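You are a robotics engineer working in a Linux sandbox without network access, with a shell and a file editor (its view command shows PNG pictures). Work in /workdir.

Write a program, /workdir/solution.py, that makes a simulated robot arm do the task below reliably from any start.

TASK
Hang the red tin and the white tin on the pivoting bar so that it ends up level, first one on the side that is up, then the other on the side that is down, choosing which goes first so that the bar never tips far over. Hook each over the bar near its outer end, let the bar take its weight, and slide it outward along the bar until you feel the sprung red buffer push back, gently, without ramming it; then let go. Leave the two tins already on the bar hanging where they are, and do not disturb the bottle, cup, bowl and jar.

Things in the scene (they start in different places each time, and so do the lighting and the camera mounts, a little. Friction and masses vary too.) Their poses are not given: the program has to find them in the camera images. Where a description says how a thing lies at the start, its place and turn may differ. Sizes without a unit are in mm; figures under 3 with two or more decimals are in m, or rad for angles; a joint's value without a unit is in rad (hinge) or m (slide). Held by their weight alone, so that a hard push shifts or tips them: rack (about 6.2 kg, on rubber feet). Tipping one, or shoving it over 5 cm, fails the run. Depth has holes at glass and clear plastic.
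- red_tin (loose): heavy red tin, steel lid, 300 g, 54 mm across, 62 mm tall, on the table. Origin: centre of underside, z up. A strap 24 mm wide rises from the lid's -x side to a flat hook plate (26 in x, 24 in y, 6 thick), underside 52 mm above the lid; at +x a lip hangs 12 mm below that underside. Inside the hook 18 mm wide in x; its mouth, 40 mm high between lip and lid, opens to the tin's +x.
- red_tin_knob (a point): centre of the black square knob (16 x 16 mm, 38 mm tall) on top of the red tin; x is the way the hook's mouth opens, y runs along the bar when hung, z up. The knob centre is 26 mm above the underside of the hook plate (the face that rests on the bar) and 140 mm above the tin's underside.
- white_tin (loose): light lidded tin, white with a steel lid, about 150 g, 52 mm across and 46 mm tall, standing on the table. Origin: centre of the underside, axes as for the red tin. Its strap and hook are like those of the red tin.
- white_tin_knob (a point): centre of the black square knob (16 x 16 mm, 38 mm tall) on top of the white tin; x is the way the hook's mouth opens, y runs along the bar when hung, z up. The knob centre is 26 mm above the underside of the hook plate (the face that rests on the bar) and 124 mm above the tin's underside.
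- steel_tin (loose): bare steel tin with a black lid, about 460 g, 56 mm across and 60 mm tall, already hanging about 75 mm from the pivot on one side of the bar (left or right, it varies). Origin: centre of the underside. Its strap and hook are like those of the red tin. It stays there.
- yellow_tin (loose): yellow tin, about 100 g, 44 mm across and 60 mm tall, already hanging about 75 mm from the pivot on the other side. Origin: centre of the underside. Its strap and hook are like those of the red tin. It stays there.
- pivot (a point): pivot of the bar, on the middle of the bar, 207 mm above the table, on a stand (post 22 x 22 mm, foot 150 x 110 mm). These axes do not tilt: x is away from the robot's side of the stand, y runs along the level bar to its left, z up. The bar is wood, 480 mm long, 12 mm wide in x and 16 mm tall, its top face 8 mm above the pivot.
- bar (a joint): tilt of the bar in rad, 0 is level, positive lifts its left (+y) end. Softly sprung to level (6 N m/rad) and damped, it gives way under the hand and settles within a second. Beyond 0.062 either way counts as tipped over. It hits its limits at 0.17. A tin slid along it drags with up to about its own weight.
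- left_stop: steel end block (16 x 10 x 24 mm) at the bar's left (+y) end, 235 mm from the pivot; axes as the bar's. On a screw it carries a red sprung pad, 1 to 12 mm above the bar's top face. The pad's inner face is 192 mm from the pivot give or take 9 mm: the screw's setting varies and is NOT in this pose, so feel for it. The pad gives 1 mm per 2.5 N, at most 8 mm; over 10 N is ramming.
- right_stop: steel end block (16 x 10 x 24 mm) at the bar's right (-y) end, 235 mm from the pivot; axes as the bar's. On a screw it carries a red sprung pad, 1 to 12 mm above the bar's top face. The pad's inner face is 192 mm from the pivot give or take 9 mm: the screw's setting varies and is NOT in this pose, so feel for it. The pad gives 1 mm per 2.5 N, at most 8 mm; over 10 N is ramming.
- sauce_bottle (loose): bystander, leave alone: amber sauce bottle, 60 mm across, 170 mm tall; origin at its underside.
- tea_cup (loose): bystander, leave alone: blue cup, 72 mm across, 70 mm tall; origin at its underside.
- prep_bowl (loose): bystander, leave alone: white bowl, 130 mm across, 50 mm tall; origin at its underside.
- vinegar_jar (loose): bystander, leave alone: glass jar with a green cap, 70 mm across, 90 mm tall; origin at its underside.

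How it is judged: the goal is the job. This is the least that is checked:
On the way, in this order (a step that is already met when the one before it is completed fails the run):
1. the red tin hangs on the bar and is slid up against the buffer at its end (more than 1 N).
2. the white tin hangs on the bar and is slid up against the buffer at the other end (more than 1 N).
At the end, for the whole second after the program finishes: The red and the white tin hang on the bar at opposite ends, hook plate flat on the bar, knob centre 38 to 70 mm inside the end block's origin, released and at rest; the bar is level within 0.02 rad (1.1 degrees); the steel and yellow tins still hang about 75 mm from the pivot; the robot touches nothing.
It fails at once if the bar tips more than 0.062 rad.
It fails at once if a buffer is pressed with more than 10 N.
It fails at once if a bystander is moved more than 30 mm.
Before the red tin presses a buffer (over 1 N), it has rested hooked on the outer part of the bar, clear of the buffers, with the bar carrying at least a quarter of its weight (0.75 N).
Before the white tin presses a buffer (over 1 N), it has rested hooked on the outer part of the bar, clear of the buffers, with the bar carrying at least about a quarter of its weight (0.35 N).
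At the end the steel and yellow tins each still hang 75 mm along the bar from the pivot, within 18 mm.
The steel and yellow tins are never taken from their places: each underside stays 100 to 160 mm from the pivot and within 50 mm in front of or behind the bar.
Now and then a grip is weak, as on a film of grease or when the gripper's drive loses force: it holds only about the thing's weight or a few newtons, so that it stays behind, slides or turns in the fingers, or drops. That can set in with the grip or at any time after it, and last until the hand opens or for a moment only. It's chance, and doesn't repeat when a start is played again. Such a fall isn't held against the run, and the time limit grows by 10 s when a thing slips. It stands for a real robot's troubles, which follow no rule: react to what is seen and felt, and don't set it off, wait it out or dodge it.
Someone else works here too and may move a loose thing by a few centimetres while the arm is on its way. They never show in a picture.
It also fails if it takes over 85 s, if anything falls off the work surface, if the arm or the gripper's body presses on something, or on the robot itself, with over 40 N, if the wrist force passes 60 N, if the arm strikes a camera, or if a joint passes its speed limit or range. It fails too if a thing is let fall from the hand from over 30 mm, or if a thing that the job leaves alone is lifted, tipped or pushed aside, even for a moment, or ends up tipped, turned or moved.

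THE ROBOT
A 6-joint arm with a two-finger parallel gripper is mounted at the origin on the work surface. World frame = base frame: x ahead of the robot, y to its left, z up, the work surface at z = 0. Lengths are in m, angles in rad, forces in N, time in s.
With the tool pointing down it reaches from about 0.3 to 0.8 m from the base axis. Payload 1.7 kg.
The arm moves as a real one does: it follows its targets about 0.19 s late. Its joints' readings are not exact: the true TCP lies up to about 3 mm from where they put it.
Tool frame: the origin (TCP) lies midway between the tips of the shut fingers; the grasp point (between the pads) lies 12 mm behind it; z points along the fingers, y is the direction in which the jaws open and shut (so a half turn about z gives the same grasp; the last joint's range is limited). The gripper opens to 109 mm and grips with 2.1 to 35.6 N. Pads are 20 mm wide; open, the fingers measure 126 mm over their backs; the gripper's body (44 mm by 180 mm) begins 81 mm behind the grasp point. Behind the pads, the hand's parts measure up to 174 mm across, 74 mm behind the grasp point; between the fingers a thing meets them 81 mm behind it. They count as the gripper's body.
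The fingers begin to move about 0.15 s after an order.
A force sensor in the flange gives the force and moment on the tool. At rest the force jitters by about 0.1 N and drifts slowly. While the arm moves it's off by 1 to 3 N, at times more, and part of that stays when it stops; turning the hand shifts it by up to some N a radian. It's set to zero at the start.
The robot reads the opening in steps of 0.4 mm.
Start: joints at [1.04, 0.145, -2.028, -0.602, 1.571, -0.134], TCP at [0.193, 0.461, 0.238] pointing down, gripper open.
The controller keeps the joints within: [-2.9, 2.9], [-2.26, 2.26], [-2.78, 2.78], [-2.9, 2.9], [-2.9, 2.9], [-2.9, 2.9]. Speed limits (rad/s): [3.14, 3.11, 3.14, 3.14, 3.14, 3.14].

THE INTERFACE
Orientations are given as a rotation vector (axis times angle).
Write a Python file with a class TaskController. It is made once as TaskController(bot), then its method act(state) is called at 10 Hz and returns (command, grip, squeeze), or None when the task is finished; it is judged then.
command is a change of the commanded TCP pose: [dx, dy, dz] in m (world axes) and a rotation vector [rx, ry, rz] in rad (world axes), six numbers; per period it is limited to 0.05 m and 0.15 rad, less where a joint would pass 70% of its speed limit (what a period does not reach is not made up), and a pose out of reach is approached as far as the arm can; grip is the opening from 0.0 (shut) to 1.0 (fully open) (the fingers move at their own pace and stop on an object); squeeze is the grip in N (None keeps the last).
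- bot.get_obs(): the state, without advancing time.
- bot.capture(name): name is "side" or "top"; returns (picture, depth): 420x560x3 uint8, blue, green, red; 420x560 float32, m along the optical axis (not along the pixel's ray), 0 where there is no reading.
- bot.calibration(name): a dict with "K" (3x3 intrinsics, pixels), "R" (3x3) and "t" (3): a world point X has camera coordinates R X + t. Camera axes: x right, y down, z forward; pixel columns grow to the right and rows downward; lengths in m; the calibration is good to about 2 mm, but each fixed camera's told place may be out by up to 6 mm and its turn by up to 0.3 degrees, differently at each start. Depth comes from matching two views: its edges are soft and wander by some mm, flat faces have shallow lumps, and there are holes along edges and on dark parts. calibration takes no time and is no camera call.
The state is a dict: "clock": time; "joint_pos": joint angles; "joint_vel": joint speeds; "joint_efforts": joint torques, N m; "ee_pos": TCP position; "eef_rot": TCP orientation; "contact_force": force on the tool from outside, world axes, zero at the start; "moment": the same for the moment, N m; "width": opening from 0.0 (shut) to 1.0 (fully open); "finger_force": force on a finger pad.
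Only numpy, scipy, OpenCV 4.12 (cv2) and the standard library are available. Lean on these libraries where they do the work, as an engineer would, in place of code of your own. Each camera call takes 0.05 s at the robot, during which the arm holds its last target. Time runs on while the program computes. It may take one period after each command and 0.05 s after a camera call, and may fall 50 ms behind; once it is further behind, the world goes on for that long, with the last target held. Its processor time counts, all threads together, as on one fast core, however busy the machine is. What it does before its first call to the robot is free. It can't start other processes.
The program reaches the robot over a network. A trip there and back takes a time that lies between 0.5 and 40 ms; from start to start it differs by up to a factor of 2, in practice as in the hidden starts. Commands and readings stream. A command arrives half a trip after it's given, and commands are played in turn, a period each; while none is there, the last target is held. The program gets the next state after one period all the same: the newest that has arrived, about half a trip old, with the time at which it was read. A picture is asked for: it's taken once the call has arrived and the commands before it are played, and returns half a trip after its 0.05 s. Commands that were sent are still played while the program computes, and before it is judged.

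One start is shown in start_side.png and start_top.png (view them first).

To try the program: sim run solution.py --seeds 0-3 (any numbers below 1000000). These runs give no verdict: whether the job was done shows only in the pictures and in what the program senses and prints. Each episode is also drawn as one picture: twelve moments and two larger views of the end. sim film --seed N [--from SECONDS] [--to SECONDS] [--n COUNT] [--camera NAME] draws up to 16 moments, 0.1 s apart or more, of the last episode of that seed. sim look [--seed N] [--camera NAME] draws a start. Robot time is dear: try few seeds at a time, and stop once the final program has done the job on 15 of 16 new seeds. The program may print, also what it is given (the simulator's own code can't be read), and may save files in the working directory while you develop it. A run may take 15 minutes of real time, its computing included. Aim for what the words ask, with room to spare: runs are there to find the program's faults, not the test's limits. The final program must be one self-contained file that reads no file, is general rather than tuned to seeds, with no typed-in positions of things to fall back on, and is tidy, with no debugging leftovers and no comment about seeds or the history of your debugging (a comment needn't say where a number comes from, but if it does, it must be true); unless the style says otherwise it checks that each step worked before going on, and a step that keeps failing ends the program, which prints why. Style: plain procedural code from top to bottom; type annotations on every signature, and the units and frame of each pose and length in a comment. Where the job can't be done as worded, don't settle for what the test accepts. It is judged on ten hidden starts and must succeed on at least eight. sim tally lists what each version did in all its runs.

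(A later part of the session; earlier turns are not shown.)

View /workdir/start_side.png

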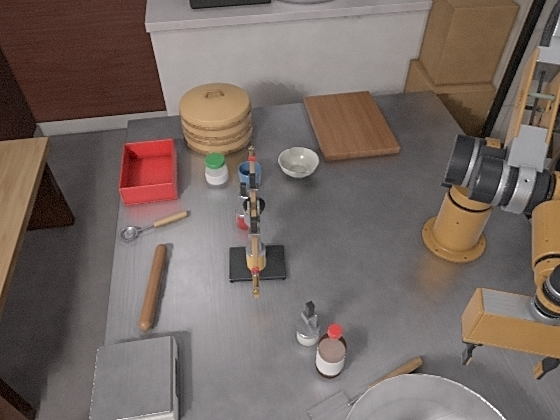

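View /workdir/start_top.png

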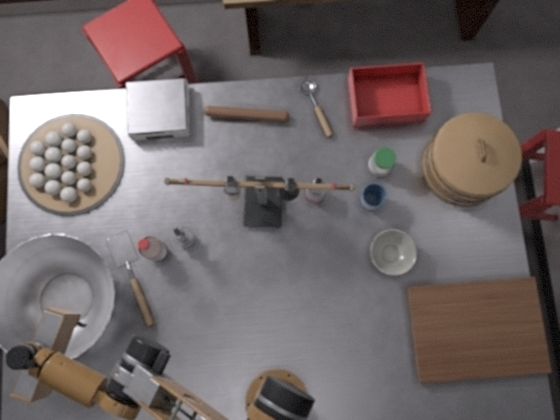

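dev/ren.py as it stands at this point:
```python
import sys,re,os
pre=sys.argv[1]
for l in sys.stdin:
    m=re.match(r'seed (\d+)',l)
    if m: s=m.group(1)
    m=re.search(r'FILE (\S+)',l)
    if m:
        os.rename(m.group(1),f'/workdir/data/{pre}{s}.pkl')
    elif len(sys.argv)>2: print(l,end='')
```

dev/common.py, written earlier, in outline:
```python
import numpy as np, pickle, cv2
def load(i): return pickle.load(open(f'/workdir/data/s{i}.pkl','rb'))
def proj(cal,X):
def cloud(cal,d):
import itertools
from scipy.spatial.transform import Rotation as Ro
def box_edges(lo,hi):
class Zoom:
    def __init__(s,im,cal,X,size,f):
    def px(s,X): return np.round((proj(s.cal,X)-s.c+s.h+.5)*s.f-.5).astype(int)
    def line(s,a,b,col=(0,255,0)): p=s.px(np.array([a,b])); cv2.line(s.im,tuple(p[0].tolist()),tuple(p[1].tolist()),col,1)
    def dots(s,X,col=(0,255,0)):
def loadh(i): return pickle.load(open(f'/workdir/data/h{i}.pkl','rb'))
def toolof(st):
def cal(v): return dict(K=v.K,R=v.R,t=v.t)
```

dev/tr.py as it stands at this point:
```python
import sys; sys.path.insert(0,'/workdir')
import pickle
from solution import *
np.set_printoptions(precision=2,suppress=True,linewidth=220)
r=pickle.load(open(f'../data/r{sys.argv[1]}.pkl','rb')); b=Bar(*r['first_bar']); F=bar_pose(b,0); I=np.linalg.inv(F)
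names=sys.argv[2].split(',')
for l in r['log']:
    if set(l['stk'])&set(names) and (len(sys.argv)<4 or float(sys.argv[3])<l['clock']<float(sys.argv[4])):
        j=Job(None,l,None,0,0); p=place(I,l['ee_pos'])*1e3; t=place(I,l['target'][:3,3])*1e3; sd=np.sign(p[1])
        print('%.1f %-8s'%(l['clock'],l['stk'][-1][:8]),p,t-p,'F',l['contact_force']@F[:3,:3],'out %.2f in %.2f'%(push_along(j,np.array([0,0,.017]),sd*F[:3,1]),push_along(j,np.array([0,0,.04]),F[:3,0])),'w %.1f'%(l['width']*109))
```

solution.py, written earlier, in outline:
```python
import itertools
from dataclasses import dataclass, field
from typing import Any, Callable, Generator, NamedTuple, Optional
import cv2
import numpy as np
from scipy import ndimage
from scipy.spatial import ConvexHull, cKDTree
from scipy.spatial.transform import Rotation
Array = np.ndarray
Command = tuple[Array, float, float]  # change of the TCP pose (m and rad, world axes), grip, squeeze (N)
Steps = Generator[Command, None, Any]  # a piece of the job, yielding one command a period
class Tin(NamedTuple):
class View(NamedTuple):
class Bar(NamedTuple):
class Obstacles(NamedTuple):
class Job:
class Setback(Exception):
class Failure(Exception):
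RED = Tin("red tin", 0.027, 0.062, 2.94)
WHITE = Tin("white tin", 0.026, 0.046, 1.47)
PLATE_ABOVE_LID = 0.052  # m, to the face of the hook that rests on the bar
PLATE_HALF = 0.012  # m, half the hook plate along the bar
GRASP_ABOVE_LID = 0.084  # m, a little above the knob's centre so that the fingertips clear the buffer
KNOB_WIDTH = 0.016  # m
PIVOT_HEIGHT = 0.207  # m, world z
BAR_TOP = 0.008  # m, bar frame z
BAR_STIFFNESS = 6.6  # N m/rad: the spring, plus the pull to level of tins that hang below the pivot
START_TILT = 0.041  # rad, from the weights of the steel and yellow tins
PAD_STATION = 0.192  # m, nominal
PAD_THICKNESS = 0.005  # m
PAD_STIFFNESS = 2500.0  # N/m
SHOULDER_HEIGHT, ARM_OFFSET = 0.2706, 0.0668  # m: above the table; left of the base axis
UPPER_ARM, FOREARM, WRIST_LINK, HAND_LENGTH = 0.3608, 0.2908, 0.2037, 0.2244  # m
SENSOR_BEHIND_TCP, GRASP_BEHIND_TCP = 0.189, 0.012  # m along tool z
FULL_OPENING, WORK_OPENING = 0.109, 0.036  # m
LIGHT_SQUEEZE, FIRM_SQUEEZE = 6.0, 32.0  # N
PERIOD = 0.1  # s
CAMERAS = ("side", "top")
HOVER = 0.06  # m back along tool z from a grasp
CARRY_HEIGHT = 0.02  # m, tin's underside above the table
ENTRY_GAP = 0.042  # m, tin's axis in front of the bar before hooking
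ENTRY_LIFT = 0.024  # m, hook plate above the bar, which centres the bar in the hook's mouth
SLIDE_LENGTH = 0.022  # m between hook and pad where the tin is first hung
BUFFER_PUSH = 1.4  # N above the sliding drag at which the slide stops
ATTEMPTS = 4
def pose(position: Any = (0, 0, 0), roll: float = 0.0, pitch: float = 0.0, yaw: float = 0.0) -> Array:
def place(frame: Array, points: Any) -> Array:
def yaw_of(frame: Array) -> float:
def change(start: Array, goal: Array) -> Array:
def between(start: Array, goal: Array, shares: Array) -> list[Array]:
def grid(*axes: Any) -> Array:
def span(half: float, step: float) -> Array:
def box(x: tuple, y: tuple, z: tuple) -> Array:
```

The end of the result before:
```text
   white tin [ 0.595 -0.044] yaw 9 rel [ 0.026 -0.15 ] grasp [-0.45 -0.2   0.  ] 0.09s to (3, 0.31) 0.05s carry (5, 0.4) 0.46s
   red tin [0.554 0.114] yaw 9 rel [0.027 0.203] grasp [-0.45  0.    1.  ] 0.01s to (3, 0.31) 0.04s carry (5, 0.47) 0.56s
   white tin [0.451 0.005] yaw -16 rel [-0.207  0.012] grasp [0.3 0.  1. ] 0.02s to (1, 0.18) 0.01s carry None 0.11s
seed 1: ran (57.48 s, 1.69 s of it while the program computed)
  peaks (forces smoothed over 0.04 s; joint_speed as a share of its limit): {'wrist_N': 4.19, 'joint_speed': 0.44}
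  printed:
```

```bash
cd /workdir/dev; cat > go.sh <<'E'
#!/bin/bash
cd /workdir; cat solution.py dev/tail.py $2 > dev/dbg.py; sim run dev/dbg.py --seeds $1 > dev/last.txt; cat dev/last.txt >> dev/all.txt; python3 dev/ren.py r v < dev/last.txt | grep -v "printed:" 
E
ls -lt ../data | head -6; ls -t ../pics | head -5; sim tally | tail -20
```

```text
total 802784
-rw-r--r-- 1 agent agent 47381068 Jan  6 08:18 r1.pkl
-rw-r--r-- 1 agent agent 44991998 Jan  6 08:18 r11.pkl
-rw-r--r-- 1 agent agent 47314397 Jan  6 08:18 r3.pkl
-rw-r--r-- 1 agent agent 16600022 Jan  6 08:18 r4.pkl
-rw-r--r-- 1 agent agent 44943354 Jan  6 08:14 r7.pkl
film_58_11.png
film_58_4.png
film_58_3.png
film_58_1.png
film_54_7.png
version 1, dev/grab.py: 8 runs, on seeds 0-7; peak wrist force 0 N, highest fall 0 mm, largest shift of a thing to be left alone 0 mm
version 2, dev/grab.py: 20 runs, on seeds 8-27; peak wrist force 0 N, highest fall 0 mm, largest shift of a thing to be left alone 0 mm
version 3, dev/explore.py: 1 runs, on seeds 7; peak wrist force 1 N, highest fall 0 mm, largest shift of a thing to be left alone 0 mm
version 4, dev/explore3.py: 5 runs, on seeds 0-4; peak wrist force 1 N, highest fall 0 mm, largest shift of a thing to be left alone 0 mm
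version 5, dev/explore2.py: 15 runs, on seeds 5-19; peak wrist force 1 N, highest fall 0 mm, largest shift of a thing to be left alone 0 mm
version 6, dev/explore4.py: 1 runs, on seeds 7; peak wrist force 3 N, highest fall 0 mm, largest shift of a thing to be left alone 0 mm
version 7, dev/explore4.py: 1 runs, on seeds 7; peak wrist force 1 N, highest fall 0 mm, largest shift of a thing to be left alone 0 mm
version 8, dev/dbg.py: 2 runs, on seeds 0,7; peak wrist force 4 N, highest fall 0 mm, largest shift of a thing to be left alone 0 mm
version 9, dev/dbg.py: 1 runs, on seeds 7; peak wrist force 5 N, highest fall 0 mm, largest shift of a thing to be left alone 0 mm
version 10, dev/dbg.py: 4 runs, on seeds 1,3-4,11; peak wrist force 5 N, highest fall 0 mm, largest shift of a thing to be left alone 0 mm
The program as it stands hasn't run.
```

```bash
cd /workdir/dev; cat > summ.py <<'E'
import sys,pickle,numpy as np,itertools
for s in sys.argv[1:]:
    r=pickle.load(open(f'../data/r{s}.pkl','rb')); print('seed',s,r['first_bar'])
    for k,g in itertools.groupby(r['log'],lambda l:tuple(l['stk'])):
        g=list(g); print('  %.1f-%.1f'%(g[0]['clock'],g[-1]['clock']),k,g[-1]['ee_pos'].round(3),'w%.1f'%(g[-1]['width']*109),round(float(g[-1]['target'][2,0]),2))
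    print([(round(s['st']['clock'],1),s['bar'] and round(float(s['bar'][3]),3)) for s in r['shots']])
E
python3 summ.py 1 4 11 3
```

View /workdir/pics/film_58_4.png

```text
seed 1 (np.float64(0.602472910721391), np.float64(-0.0036103496710416997), np.float64(0.1259673535201999), 0.041, {1: np.float64(0.19652871233762043), -1: np.float64(0.19152871233762042)}, 1)
  0.0-2.5 ('survey',) [0.489 0.081 0.311] w35.9 0.48
  2.6-5.3 ('pick', 'approach') [0.536 0.106 0.171] w35.9 0.56
  5.4-7.4 ('pick', 'pinch') [0.564 0.125 0.121] w16.3 0.56
  7.5-8.0 ('pick',) [0.565 0.124 0.124] w15.9 0.56
  8.1-11.2 ('set_down',) [0.484 0.102 0.148] w35.9 0.57
  11.3-13.1 ('pick', 'approach') [ 0.451 -0.065  0.192] w35.9 0.3
  13.2-15.1 ('pick', 'pinch') [ 0.468 -0.07   0.135] w16.3 0.3
  15.2-15.7 ('pick',) [ 0.467 -0.07   0.137] w15.9 0.3
  15.8-21.4 ('hook_on',) [0.586 0.156 0.267] w15.9 0.29
  21.5-24.5 ('seat',) [0.585 0.159 0.233] w15.9 0.29
  24.6-30.4 ('slide_to_buffer',) [0.582 0.185 0.233] w15.9 0.29
  30.5-33.0 ('hand_over',) [0.564 0.185 0.285] w35.9 0.29
  33.0-35.1 ('pick', 'approach') [0.474 0.101 0.174] w35.9 0.43
  35.2-37.2 ('pick', 'pinch') [0.5   0.105 0.12 ] w18.1 0.43
  37.3-37.6 ('pick',) [0.5   0.105 0.12 ] w31.8 0.43
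  37.7-39.0 ('pick', 'pinch') [0.499 0.105 0.12 ] w15.9 0.43
  39.1-39.6 ('pick',) [0.499 0.105 0.123] w15.9 0.43
  39.7-44.9 ('hook_on',) [ 0.626 -0.156  0.268] w15.9 0.43
  45.0-48.0 ('seat',) [ 0.626 -0.158  0.24 ] w15.9 0.43
  48.1-51.5 ('slide_to_buffer',) [ 0.629 -0.178  0.241] w15.9 0.43
  51.6-54.2 ('hand_over',) [ 0.603 -0.18   0.292] w35.9 0.43
  54.3-56.0 () [ 0.603 -0.18   0.294] w35.9 0.43
[(0.2, None), (2.8, None), (5.6, 0.041), (13.3, 0.041), (19.7, 0.041), (22.3, 0.041), (23.1, 0.041), (23.9, 0.041), (24.7, -0.017), (30.9, -0.019), (33.2, -0.019), (35.3, -0.046), (43.3, -0.046), (45.8, -0.046), (46.5, -0.044), (47.3, -0.045), (48.2, -0.008), (52.0, -0.014), (54.5, -0.017), (56.1, -0.004)]
seed 4 (np.float64(0.586498817844309), np.float64(0.1085820155738983), np.float64(-0.11390139761589244), 0.041, {1: np.float64(0.1947999512743474), -1: np.float64(0.1962999512743474)}, 1)
  0.0-2.5 ('survey',) [0.489 0.081 0.311] w35.9 0.48
  2.6-4.8 ('pick', 'approach') [0.434 0.068 0.194] w35.9 0.3
  4.9-6.9 ('pick', 'pinch') [0.451 0.07  0.135] w15.9 0.3
  7.0-7.5 ('pick',) [0.451 0.07  0.138] w15.9 0.3
  7.6-22.5 ('hook_on',) [0.59  0.268 0.265] w14.4 0.29
  22.6-22.6 () [0.585 0.268 0.265] w14.4 0.29
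[(0.2, None), (2.8, None), (5.0, 0.041), (10.6, 0.041), (13.9, 0.041), (17.2, 0.041), (20.3, 0.041)]
seed 11 (np.float64(0.5009079344258394), np.float64(-0.08319312563761525), np.float64(-0.13262779281095755), -0.041, {1: np.float64(0.20136544666276932), -1: np.float64(0.1923654466627693)}, -1)
  0.0-2.5 ('survey',) [0.489 0.081 0.311] w35.9 0.48
  2.6-6.2 ('pick', 'approach') [0.572 0.114 0.191] w35.9 -0.43
  6.3-8.2 ('pick', 'pinch') [0.546 0.114 0.136] w16.6 -0.43
  8.3-8.8 ('pick',) [0.545 0.114 0.139] w15.9 -0.43
  8.9-17.1 ('hook_on',) [ 0.473 -0.236  0.267] w15.9 -0.44
  17.2-20.1 ('seat',) [ 0.473 -0.239  0.233] w15.9 -0.44
  20.2-25.6 ('slide_to_buffer',) [ 0.47  -0.265  0.234] w15.9 -0.44
  25.7-28.3 ('hand_over',) [ 0.495 -0.27   0.285] w35.9 -0.44
  28.4-31.7 ('pick', 'approach') [ 0.369 -0.193  0.175] w35.9 0.43
  31.8-33.8 ('pick', 'pinch') [ 0.392 -0.18   0.12 ] w16.6 0.43
  33.9-34.4 ('pick',) [ 0.392 -0.179  0.122] w15.9 0.43
  34.5-39.2 ('hook_on',) [0.529 0.081 0.267] w15.9 0.43
  39.3-42.3 ('seat',) [0.529 0.083 0.237] w15.9 0.43
  42.4-45.8 ('slide_to_buffer',) [0.532 0.102 0.239] w15.9 0.43
  45.9-47.7 ('hand_over',) [0.506 0.103 0.291] w35.9 0.43
  47.8-49.4 () [0.506 0.104 0.293] w35.9 0.43
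[(0.2, None), (2.8, None), (6.5, -0.041), (15.4, -0.041), (18.0, -0.041), (18.9, -0.041), (19.7, -0.042), (20.3, 0.021), (26.1, 0.02), (28.6, 0.019), (31.9, 0.04), (37.7, 0.04), (40.2, 0.04), (41.1, 0.039), (41.8, 0.038), (42.6, 0.003), (46.3, -0.001), (47.9, -0.001), (49.5, -0.002)]
seed 3 (np.float64(0.5673104143831877), np.float64(0.05903919521110805), np.float64(0.022030707012889984), 0.041, {1: np.float64(0.20238998523991258), -1: np.float64(0.19788998523991258)}, 1)
  0.0-2.5 ('survey',) [0.489 0.081 0.311] w35.9 0.48
  2.6-6.6 ('pick', 'approach') [ 0.438 -0.141  0.19 ] w35.9 0.43
  6.7-8.7 ('pick', 'pinch') [ 0.462 -0.146  0.136] w17.0 0.43
  8.8-9.3 ('pick',) [ 0.462 -0.146  0.138] w16.6 0.43
  9.4-14.6 ('hook_on',) [0.568 0.226 0.268] w16.6 0.43
  14.7-17.6 ('seat',) [0.568 0.229 0.233] w16.6 0.43
  17.6-21.6 ('slide_to_buffer',) [0.569 0.25  0.233] w16.6 0.43
  21.7-24.2 ('hand_over',) [0.543 0.251 0.283] w35.9 0.43
  24.3-25.8 ('pick', 'approach') [0.382 0.216 0.175] w35.9 0.43
  25.9-27.9 ('pick', 'pinch') [0.406 0.203 0.12 ] w16.6 0.43
  28.1-28.6 ('pick',) [0.405 0.203 0.123] w15.9 0.43
  28.6-33.6 ('hook_on',) [ 0.577 -0.102  0.268] w15.9 0.38
  33.8-36.7 ('seat',) [ 0.577 -0.104  0.239] w15.9 0.38
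  36.8-40.9 ('slide_to_buffer',) [ 0.578 -0.126  0.24 ] w15.9 0.38
  41.0-43.4 ('hand_over',) [ 0.555 -0.125  0.293] w35.9 0.38
  43.5-45.1 () [ 0.555 -0.125  0.295] w35.9 0.38
[(0.2, None), (2.8, None), (5.5, 0.041), (6.8, 0.041), (13.0, 0.041), (15.5, 0.041), (16.2, 0.041), (17.1, 0.041), (17.8, -0.016), (22.1, -0.023), (24.4, -0.023), (26.1, -0.044), (32.1, -0.044), (34.6, -0.044), (35.3, -0.042), (36.0, -0.042), (37.0, -0.006), (41.4, -0.01), (43.6, -0.011), (45.2, -0.002)]
```

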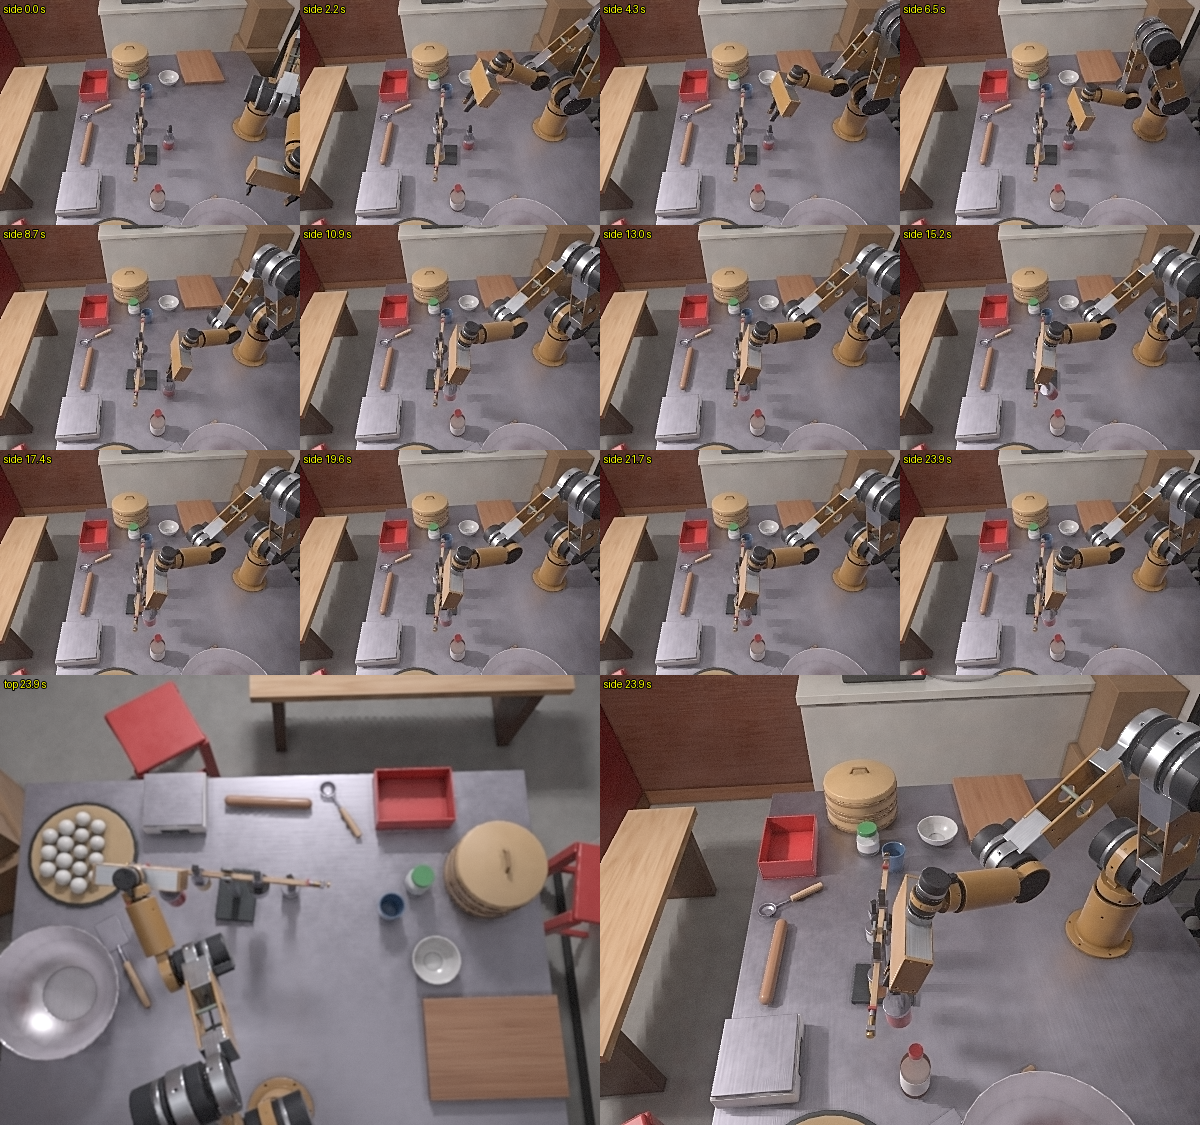

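```bash
cd /workdir/dev; cat > sh.py <<'E'
import sys; sys.path.insert(0,'/workdir')
from common import Zoom,cal,pickle
from solution import *
def views(s): return [View(K,R,t,im.astype(np.float32),d.astype(np.float32)) for K,R,t,im,d in s['views']]
if __name__=='__main__':
  T=[]
  for arg in sys.argv[1:]:
    seed,*ks=arg.split(':'); r=pickle.load(open(f'../data/r{seed}.pkl','rb')); S=r['shots']
    for k in ([int(k) for k in ks] or [k for k,s in enumerate(S) if s['stk'][-1:]==['hook_on']]):
        s=S[k]; n=S[min(k+1,len(S)-1)]; v=views(s)[0]._replace(R=n['views'][0][1],t=n['views'][0][2]); tool=tool_pose(s['st']); t=[]
        for dots in(0,1):
            z=Zoom(v.image,cal(v),tool[:3,3]-(0,0,.045),(53,81),6)
            if dots and s['held']:
                tin=RED if s['held'][0]=='r' else WHITE
                z.dots(visible_edges(v,tin_solids(tin),tool@np.linalg.inv(n['hold']),.004)[0]); z.dots(visible_edges(v,hand_solids(s['st']['width']*.109),tool,.004)[0],(255,255,0))
            t.append(z.im)
        t=np.vstack(t); cv2.putText(t,f"{seed}:{k} {s['st']['clock']:.1f}",(3,18),0,.6,(0,255,255),2); T.append(t)
  while len(T)>6 and len(T)%6: T.append(T[0]*0)
  cv2.imwrite('a.png',np.vstack([np.hstack(T[k:k+6]) for k in range(0,len(T),6)]))
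E
python3 sh.py 4 1 11 3 7; python3 tr.py 4 pick,hook_on 6.5 17
```

View /workdir/dev/a.png

```text
6.5 pinch    [-130.05  -54.13  -71.14] [-0.08 -0.33 -1.32] F [-1.16  3.36 -0.84] out 0.36 in 0.98 w 35.9
6.6 pinch    [-130.    -54.07  -71.31] [-0.13 -0.4  -1.15] F [-1.24  3.19 -0.65] out 0.31 in 0.99 w 35.9
6.7 pinch    [-129.98  -54.04  -71.46] [-0.15 -0.43 -1.  ] F [-0.84  3.66 -0.86] out 0.33 in 0.95 w 34.4
6.8 pinch    [-129.97  -54.04  -71.54] [-0.16 -0.43 -0.92] F [-0.93  3.45 -0.85] out 0.33 in 0.91 w 21.4
6.9 pinch    [-129.96  -54.13  -71.63] [-0.17 -0.34 -0.83] F [-0.57  3.75 -2.19] out 0.58 in 1.35 w 15.9
7.0 pick     [-129.95  -54.13  -71.64] [-0.18 -0.34 -0.82] F [-1.24  3.22 -0.62] out 0.48 in 1.16 w 15.9
7.1 pick     [-129.96  -54.14  -71.65] [-0.17 -0.33 -0.82] F [-0.86  3.04 -0.91] out 0.34 in 1.08 w 15.9
7.2 pick     [-129.96  -54.14  -71.65] [-0.17 -0.33  2.31] F [-0.69  3.35 -0.95] out 0.39 in 1.09 w 15.9
7.3 pick     [-129.96  -54.14  -71.65] [-0.17 -0.33  9.18] F [-0.68  3.18 -0.85] out 0.40 in 1.07 w 15.9
7.4 pick     [-129.87  -54.13  -71.28] [-0.26 -0.34 15.69] F [-0.85  3.61 -1.56] out 0.48 in 1.11 w 15.9
7.5 pick     [-130.25  -54.18  -69.03] [ 0.12 -0.29 16.57] F [-0.67  3.92 -2.48] out 0.31 in 1.08 w 15.9
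7.6 hook_on  [-129.79  -54.13  -61.98] [0.11 5.4  9.51] F [-1.13  4.15 -2.19] out 0.27 in 1.05 w 15.9
7.7 hook_on  [-129.24  -54.01  -55.18] [ 0.75 20.39  2.71] F [-0.51  3.48 -1.8 ] out 0.11 in 0.98 w 15.9
7.8 hook_on  [-129.03  -51.98  -51.85] [ 2.21 39.74 -0.61] F [-0.13  3.15 -2.08] out -0.16 in 0.99 w 15.9
7.9 hook_on  [-128.38  -44.61  -51.11] [ 3.47 56.87 -1.35] F [-1.1   3.88 -0.87] out -0.35 in 0.85 w 15.9
8.0 hook_on  [-126.78  -30.27  -49.46] [ 3.8  67.03 -3.01] F [-0.48  3.08 -2.24] out -1.44 in 1.28 w 14.8
8.1 hook_on  [-125.48  -10.1   -49.46] [ 4.18 68.23 -3.  ] F [-1.06  3.45 -4.45] out 0.80 in 1.90 w 14.4
8.2 hook_on  [-123.64   12.92  -49.55] [ 3.52 60.33 -2.92] F [ 0.54  3.58 -2.74] out -0.12 in 1.29 w 14.8
8.3 hook_on  [-122.03   36.18  -49.59] [ 2.36 42.81 -2.87] F [-0.81  6.29 -4.57] out -0.99 in 1.61 w 14.8
8.4 hook_on  [-120.86   56.29  -49.59] [ 1.19 22.69  3.35] F [-1.63  4.98 -4.14] out -1.03 in 1.72 w 14.8
8.5 hook_on  [-120.25   70.3   -49.52] [ 0.58  8.68 19.33] F [-1.81  4.73 -4.71] out -1.20 in 1.62 w 14.8
8.6 hook_on  [-120.52   76.63  -49.8 ] [ 0.85  2.35 41.57] F [-0.69  4.17 -3.65] out -0.94 in 1.21 w 14.8
8.7 hook_on  [-121.25   77.98  -45.68] [ 1.58  1.   61.36] F [-0.28  4.84 -5.96] out -0.69 in 1.71 w 14.8
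8.8 hook_on  [-120.84   78.64  -31.03] [ 1.17  0.35 68.66] F [-0.75  5.79 -5.57] out -0.62 in 1.85 w 14.8
8.9 hook_on  [-119.96   79.19   -9.63] [ 0.29 -0.2  63.32] F [ 0.63  6.04 -4.72] out -0.71 in 1.58 w 14.8
9.0 hook_on  [-119.23   79.56   13.86] [-0.44 -0.57 46.05] F [-0.15  4.83 -4.18] out -0.65 in 1.34 w 14.8
9.1 hook_on  [-118.95   79.73   35.21] [ 3.79  3.67 24.7 ] F [ 0.19  4.1  -2.27] out -0.70 in 1.48 w 14.8
9.2 hook_on  [-118.96   79.8    50.52] [15.44 15.    9.39] F [ 0.15  4.05 -3.4 ] out -0.61 in 1.63 w 14.4
9.3 hook_on  [-117.61   81.16   57.87] [30.   29.22  2.04] F [-0.79  4.57 -3.21] out -0.38 in 1.83 w 14.4
9.4 hook_on  [-111.92   86.7    61.87] [41.64 40.66 -1.96] F [-2.01  4.61 -3.99] out -0.14 in 2.01 w 14.4
9.5 hook_on  [-100.85   97.43   63.36] [46.49 45.52 -3.45] F [-1.28  4.05 -2.85] out -0.40 in 2.04 w 14.4
9.6 hook_on  [-86.19 111.69  63.07] [43.46 42.65 -3.16] F [ 0.12  5.09 -3.45] out -0.52 in 1.63 w 14.4
9.7 hook_on  [-70.29 127.29  62.51] [32.08 31.47 -2.6 ] F [-0.65  4.14 -3.42] out -0.69 in 1.49 w 14.8
9.8 hook_on  [-56.   141.52  61.78] [17.79 17.23 -1.87] F [ 0.25  4.95 -4.33] out -0.98 in 1.36 w 14.8
9.9 hook_on  [-46.02 151.64  60.94] [ 7.81  7.12 -1.03] F [ 0.29  4.38 -3.8 ] out -1.04 in 1.31 w 14.8
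10.0 hook_on  [-41.15 156.54  60.53] [ 2.95  2.22 -0.62] F [-1.1   4.79 -4.5 ] out -0.95 in 1.40 w 14.8
10.1 hook_on  [-39.42 158.09  60.97] [ 1.21  0.67 -1.06] F [-0.95  4.57 -3.97] out -0.61 in 1.65 w 14.8
10.2 hook_on  [-38.69 158.6   61.56] [ 0.48  0.16 -1.65] F [-1.    5.3  -4.01] out -0.67 in 1.76 w 14.8
10.3 hook_on  [-38.33 158.82  61.59] [ 0.12 -0.07 -1.68] F [-1.52  4.35 -3.83] out -0.66 in 1.66 w 14.8
10.4 hook_on  [-38.17 158.95  61.28] [ 3.17 -0.26 -1.87] F [-1.5   4.5  -3.84] out -0.64 in 1.65 w 14.8
10.8 hook_on  [-38.02 159.16  60.8 ] [ 6.22 -0.54 -1.9 ] F [-1.19  4.72 -4.07] out -0.63 in 1.71 w 14.8
10.8 hook_on  [-37.14 159.63  60.88] [ 6.32 -1.01 -1.98] F [-1.22  4.97 -3.93] out -0.60 in 1.79 w 14.8
10.9 hook_on  [-35.34 160.58  60.4 ] [ 7.2  -1.95 -1.5 ] F [-0.63  5.35 -3.67] out -0.81 in 1.77 w 14.8
11.1 hook_on  [-33.23 160.73  59.7 ] [ 9.1 -2.1 -0.8] F [-0.95  5.33 -3.53] out -0.73 in 1.59 w 14.8
11.2 hook_on  [-30.87 160.13  59.55] [11.69 -1.5  -0.65] F [-0.89  4.8  -3.74] out -0.68 in 1.65 w 14.8
11.2 hook_on  [-27.64 159.67  59.83] [13.98 -1.05 -0.93] F [-1.35  5.21 -4.22] out -0.72 in 1.83 w 14.8
11.3 hook_on  [-23.45 159.38  59.92] [15.5  -0.76 -1.02] F [-1.6   4.71 -4.3 ] out -0.67 in 1.74 w 14.8
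11.4 hook_on  [-18.48 159.19  59.82] [16.06 -0.57 -0.92] F [-0.51  5.74 -4.2 ] out -0.67 in 1.61 w 14.8
11.6 hook_on  [-13.07 159.09  59.69] [15.6  -0.47 -0.79] F [-0.89  5.16 -4.4 ] out -0.68 in 1.67 w 14.8
11.7 hook_on  [ -7.79 159.2   59.37] [14.33 -0.58 -0.47] F [-1.42  5.1  -4.52] out -0.79 in 2.87 w 14.4
11.8 hook_on  [ -2.7  159.34  59.17] [0. 0. 0.] F [-4.16  5.54 -3.56] out -1.03 in 5.15 w 14.4
11.8 hook_on  [  1.85 159.34  59.09] [-4.54 -0.01  0.08] F [-4.35  4.62 -2.89] out -0.93 in 5.19 w 14.4
11.9 hook_on  [  2.74 159.32  58.96] [-5.44  0.02  0.21] F [-5.08  5.19 -3.06] out -1.02 in 5.74 w 14.4
12.1 hook_on  [  1.19 158.6   57.94] [-3.89  0.74  1.23] F [-3.99  5.27 -2.91] out -1.76 in 4.96 w 14.4
12.2 hook_on  [ -0.83 158.34  57.72] [-1.87  0.99  1.45] F [-3.44  5.51 -3.28] out -1.41 in 4.39 w 14.4
12.2 hook_on  [ -1.75 158.5   58.35] [-0.95  0.83  0.82] F [-2.58  5.59 -4.23] out -0.52 in 4.02 w 14.4
12.3 hook_on  [ -2.   158.86  59.1 ] [-0.7   0.47  0.07] F [-2.28  4.6  -3.18] out -0.08 in 3.78 w 14.4
12.4 hook_on  [ -2.23 159.2   59.41] [-0.46  0.13 -0.24] F [-2.58  4.55 -3.83] out -0.15 in 3.72 w 14.4
12.6 hook_on  [ -2.38 159.45  59.61] [-1.57 -0.14 -0.45] F [-2.16  4.64 -3.99] out -0.17 in 3.66 w 14.4
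12.7 hook_on  [ -2.46 159.59  59.76] [-4.78 -0.37 -0.63] F [-2.11  4.89 -3.62] out -0.16 in 3.62 w 14.4
12.8 hook_on  [ -2.93 159.65  59.8 ] [-8.98 -0.54 -0.72] F [-2.37  4.52 -3.51] out -0.19 in 3.26 w 14.4
12.8 hook_on  [ -4.57 159.58  59.8 ] [-12.68  -0.6   -0.77] F [-1.37  4.5  -3.92] out -0.33 in 2.58 w 14.4
12.9 hook_on  [ -7.74 159.5   59.93] [-14.85  -0.65  -0.94] F [-0.34  4.57 -3.84] out -0.62 in 1.51 w 14.4
13.1 hook_on  [-12.11 159.43  60.19] [-15.15  -0.7   -1.25] F [-0.12  5.24 -3.4 ] out -0.76 in 1.00 w 14.4
13.2 hook_on  [-17.26 159.39  60.22] [-13.29  -0.74  -1.3 ] F [ 0.05  4.81 -4.21] out -0.66 in 1.41 w 14.4
13.2 hook_on  [-22.45 159.34  60.05] [-9.36 -0.72 -1.15] F [-0.27  5.27 -3.85] out -0.63 in 1.82 w 14.4
13.3 hook_on  [-26.72 159.27  60.06] [-5.08 -0.65 -1.16] F [-1.21  5.31 -3.45] out -0.69 in 1.64 w 14.4
13.4 hook_on  [-29.52 159.21  60.17] [-2.28 -0.58 -1.27] F [ 0.17  5.13 -3.85] out -0.70 in 1.35 w 14.4
13.6 hook_on  [-30.87 159.15  60.04] [-0.93 -0.53 -1.14] F [-0.18  4.75 -4.23] out -0.65 in 1.56 w 14.4
13.7 hook_on  [-31.35 159.07  59.71] [-0.45 -0.45 -0.81] F [-0.21  5.21 -4.01] out -0.72 in 1.68 w 14.4
13.8 hook_on  [-31.46 159.01  59.57] [ 1.13 -0.58 -1.05] F [ 0.11  5.01 -4.1 ] out -0.72 in 1.42 w 14.4
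14.1 hook_on  [-31.57 159.02  59.69] [ 2.71 -0.78 -1.54] F [ 0.25  5.05 -3.88] out -0.69 in 1.53 w 14.4
14.2 hook_on  [-31.57 159.02  59.68] [ 3.69 -0.78 -1.54] F [ 0.31  5.29 -3.81] out -0.69 in 1.43 w 14.4
14.3 hook_on  [-31.57 159.02  59.68] [ 6.37 -0.78 -1.54] F [ 0.21  5.65 -3.86] out -0.68 in 1.40 w 14.4
14.4 hook_on  [-30.64 159.67  60.87] [ 9.44 -1.42 -2.72] F [-0.43  4.85 -3.6 ] out -0.59 in 1.70 w 14.4
14.5 hook_on  [-28.09 160.22  61.74] [11.85 -1.98 -3.59] F [-0.93  4.29 -3.44] out -0.78 in 1.76 w 14.4
14.6 hook_on  [-24.66 159.78  61.03] [13.94 -1.54 -2.88] F [-0.83  4.58 -3.36] out -0.61 in 1.51 w 14.4
14.7 hook_on  [-20.51 159.23  59.93] [15.5  -0.99 -1.78] F [-0.88  5.43 -3.96] out -0.65 in 1.60 w 14.4
14.8 hook_on  [-15.55 158.94  59.38] [16.06 -0.7  -1.23] F [-0.67  4.34 -4.09] out -0.62 in 1.77 w 14.4
14.9 hook_on  [-10.11 158.78  59.15] [15.58 -0.54 -1.  ] F [-0.3   5.02 -4.31] out -0.68 in 1.63 w 14.4
15.0 hook_on  [ -4.87 158.86  58.74] [14.34 -0.61 -0.59] F [-2.97  4.97 -3.94] out -0.89 in 3.53 w 14.4
15.1 hook_on  [  0.23 159.07  58.53] [0. 0. 0.] F [-4.93  5.05 -3.75] out -1.32 in 5.47 w 14.4
15.2 hook_on  [  4.76 159.07  58.4 ] [-4.53  0.    0.13] F [-4.83  5.26 -3.63] out -1.33 in 5.66 w 14.4
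15.3 hook_on  [  5.67 159.03  58.29] [-5.44  0.05  0.24] F [-5.6   5.29 -3.01] out -1.09 in 6.01 w 14.4
15.4 hook_on  [  4.09 158.29  57.24] [-3.86  0.78  1.29] F [-4.12  5.41 -2.16] out -1.82 in 5.37 w 14.4
15.5 hook_on  [  2.08 158.    57.04] [-1.85  1.07  1.5 ] F [-4.31  5.96 -2.66] out -1.54 in 4.79 w 14.4
15.6 hook_on  [  1.25 158.2   57.82] [-1.02  0.87  0.71] F [-3.33  4.29 -3.25] out -0.46 in 4.31 w 14.4
15.7 hook_on  [  0.97 158.55  58.52] [-0.74  0.52  0.01] F [-2.83  4.2  -3.42] out 0.07 in 4.18 w 14.4
15.8 hook_on  [  0.73 158.88  58.8 ] [-0.5   0.19 -0.27] F [-3.39  4.06 -3.32] out 0.01 in 4.15 w 14.4
15.9 hook_on  [  0.58 159.13  59.  ] [-1.6  -0.1  -0.48] F [-3.1   3.95 -3.05] out 0.02 in 4.11 w 14.4
16.0 hook_on  [  0.49 159.28  59.13] [-4.8  -0.34 -0.66] F [-3.27  4.21 -3.54] out 0.07 in 3.99 w 14.4
16.1 hook_on  [  0.02 159.35  59.18] [-8.99 -0.54 -0.77] F [-2.99  4.13 -3.2 ] out -0.02 in 3.71 w 14.4
16.2 hook_on  [ -1.66 159.35  59.17] [-12.66  -0.69  -0.83] F [-2.73  4.35 -3.41] out -0.21 in 3.25 w 14.4
16.3 hook_on  [ -4.84 159.22  59.24] [-14.82  -0.72  -0.97] F [-1.15  3.99 -4.45] out -0.41 in 2.17 w 14.4
16.4 hook_on  [ -9.18 159.13  59.47] [-15.14  -0.75  -1.27] F [ 0.49  4.66 -4.31] out -0.63 in 1.05 w 14.4
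16.5 hook_on  [-14.23 159.04  59.61] [-13.38  -0.76  -1.44] F [-0.1   4.79 -3.34] out -0.72 in 0.98 w 14.4
16.6 hook_on  [-19.42 158.98  59.42] [-9.44 -0.73 -1.27] F [-0.05  4.43 -4.32] out -0.71 in 1.74 w 14.4
16.7 hook_on  [-23.8  158.9   59.28] [-5.06 -0.66 -1.13] F [-0.12  4.62 -3.67] out -0.64 in 1.86 w 14.4
16.8 hook_on  [-26.62 158.83  59.36] [-2.25 -0.59 -1.22] F [ 0.45  4.98 -4.12] out -0.66 in 1.38 w 14.4
16.9 hook_on  [-27.89 158.77  59.34] [-0.97 -0.53 -1.19] F [-0.16  4.78 -3.98] out -0.64 in 1.32 w 14.4
17.0 hook_on  [-28.38 158.69  59.01] [-0.49 -0.45 -0.86] F [-0.73  4.66 -3.8 ] out -0.56 in 1.67 w 14.4
```

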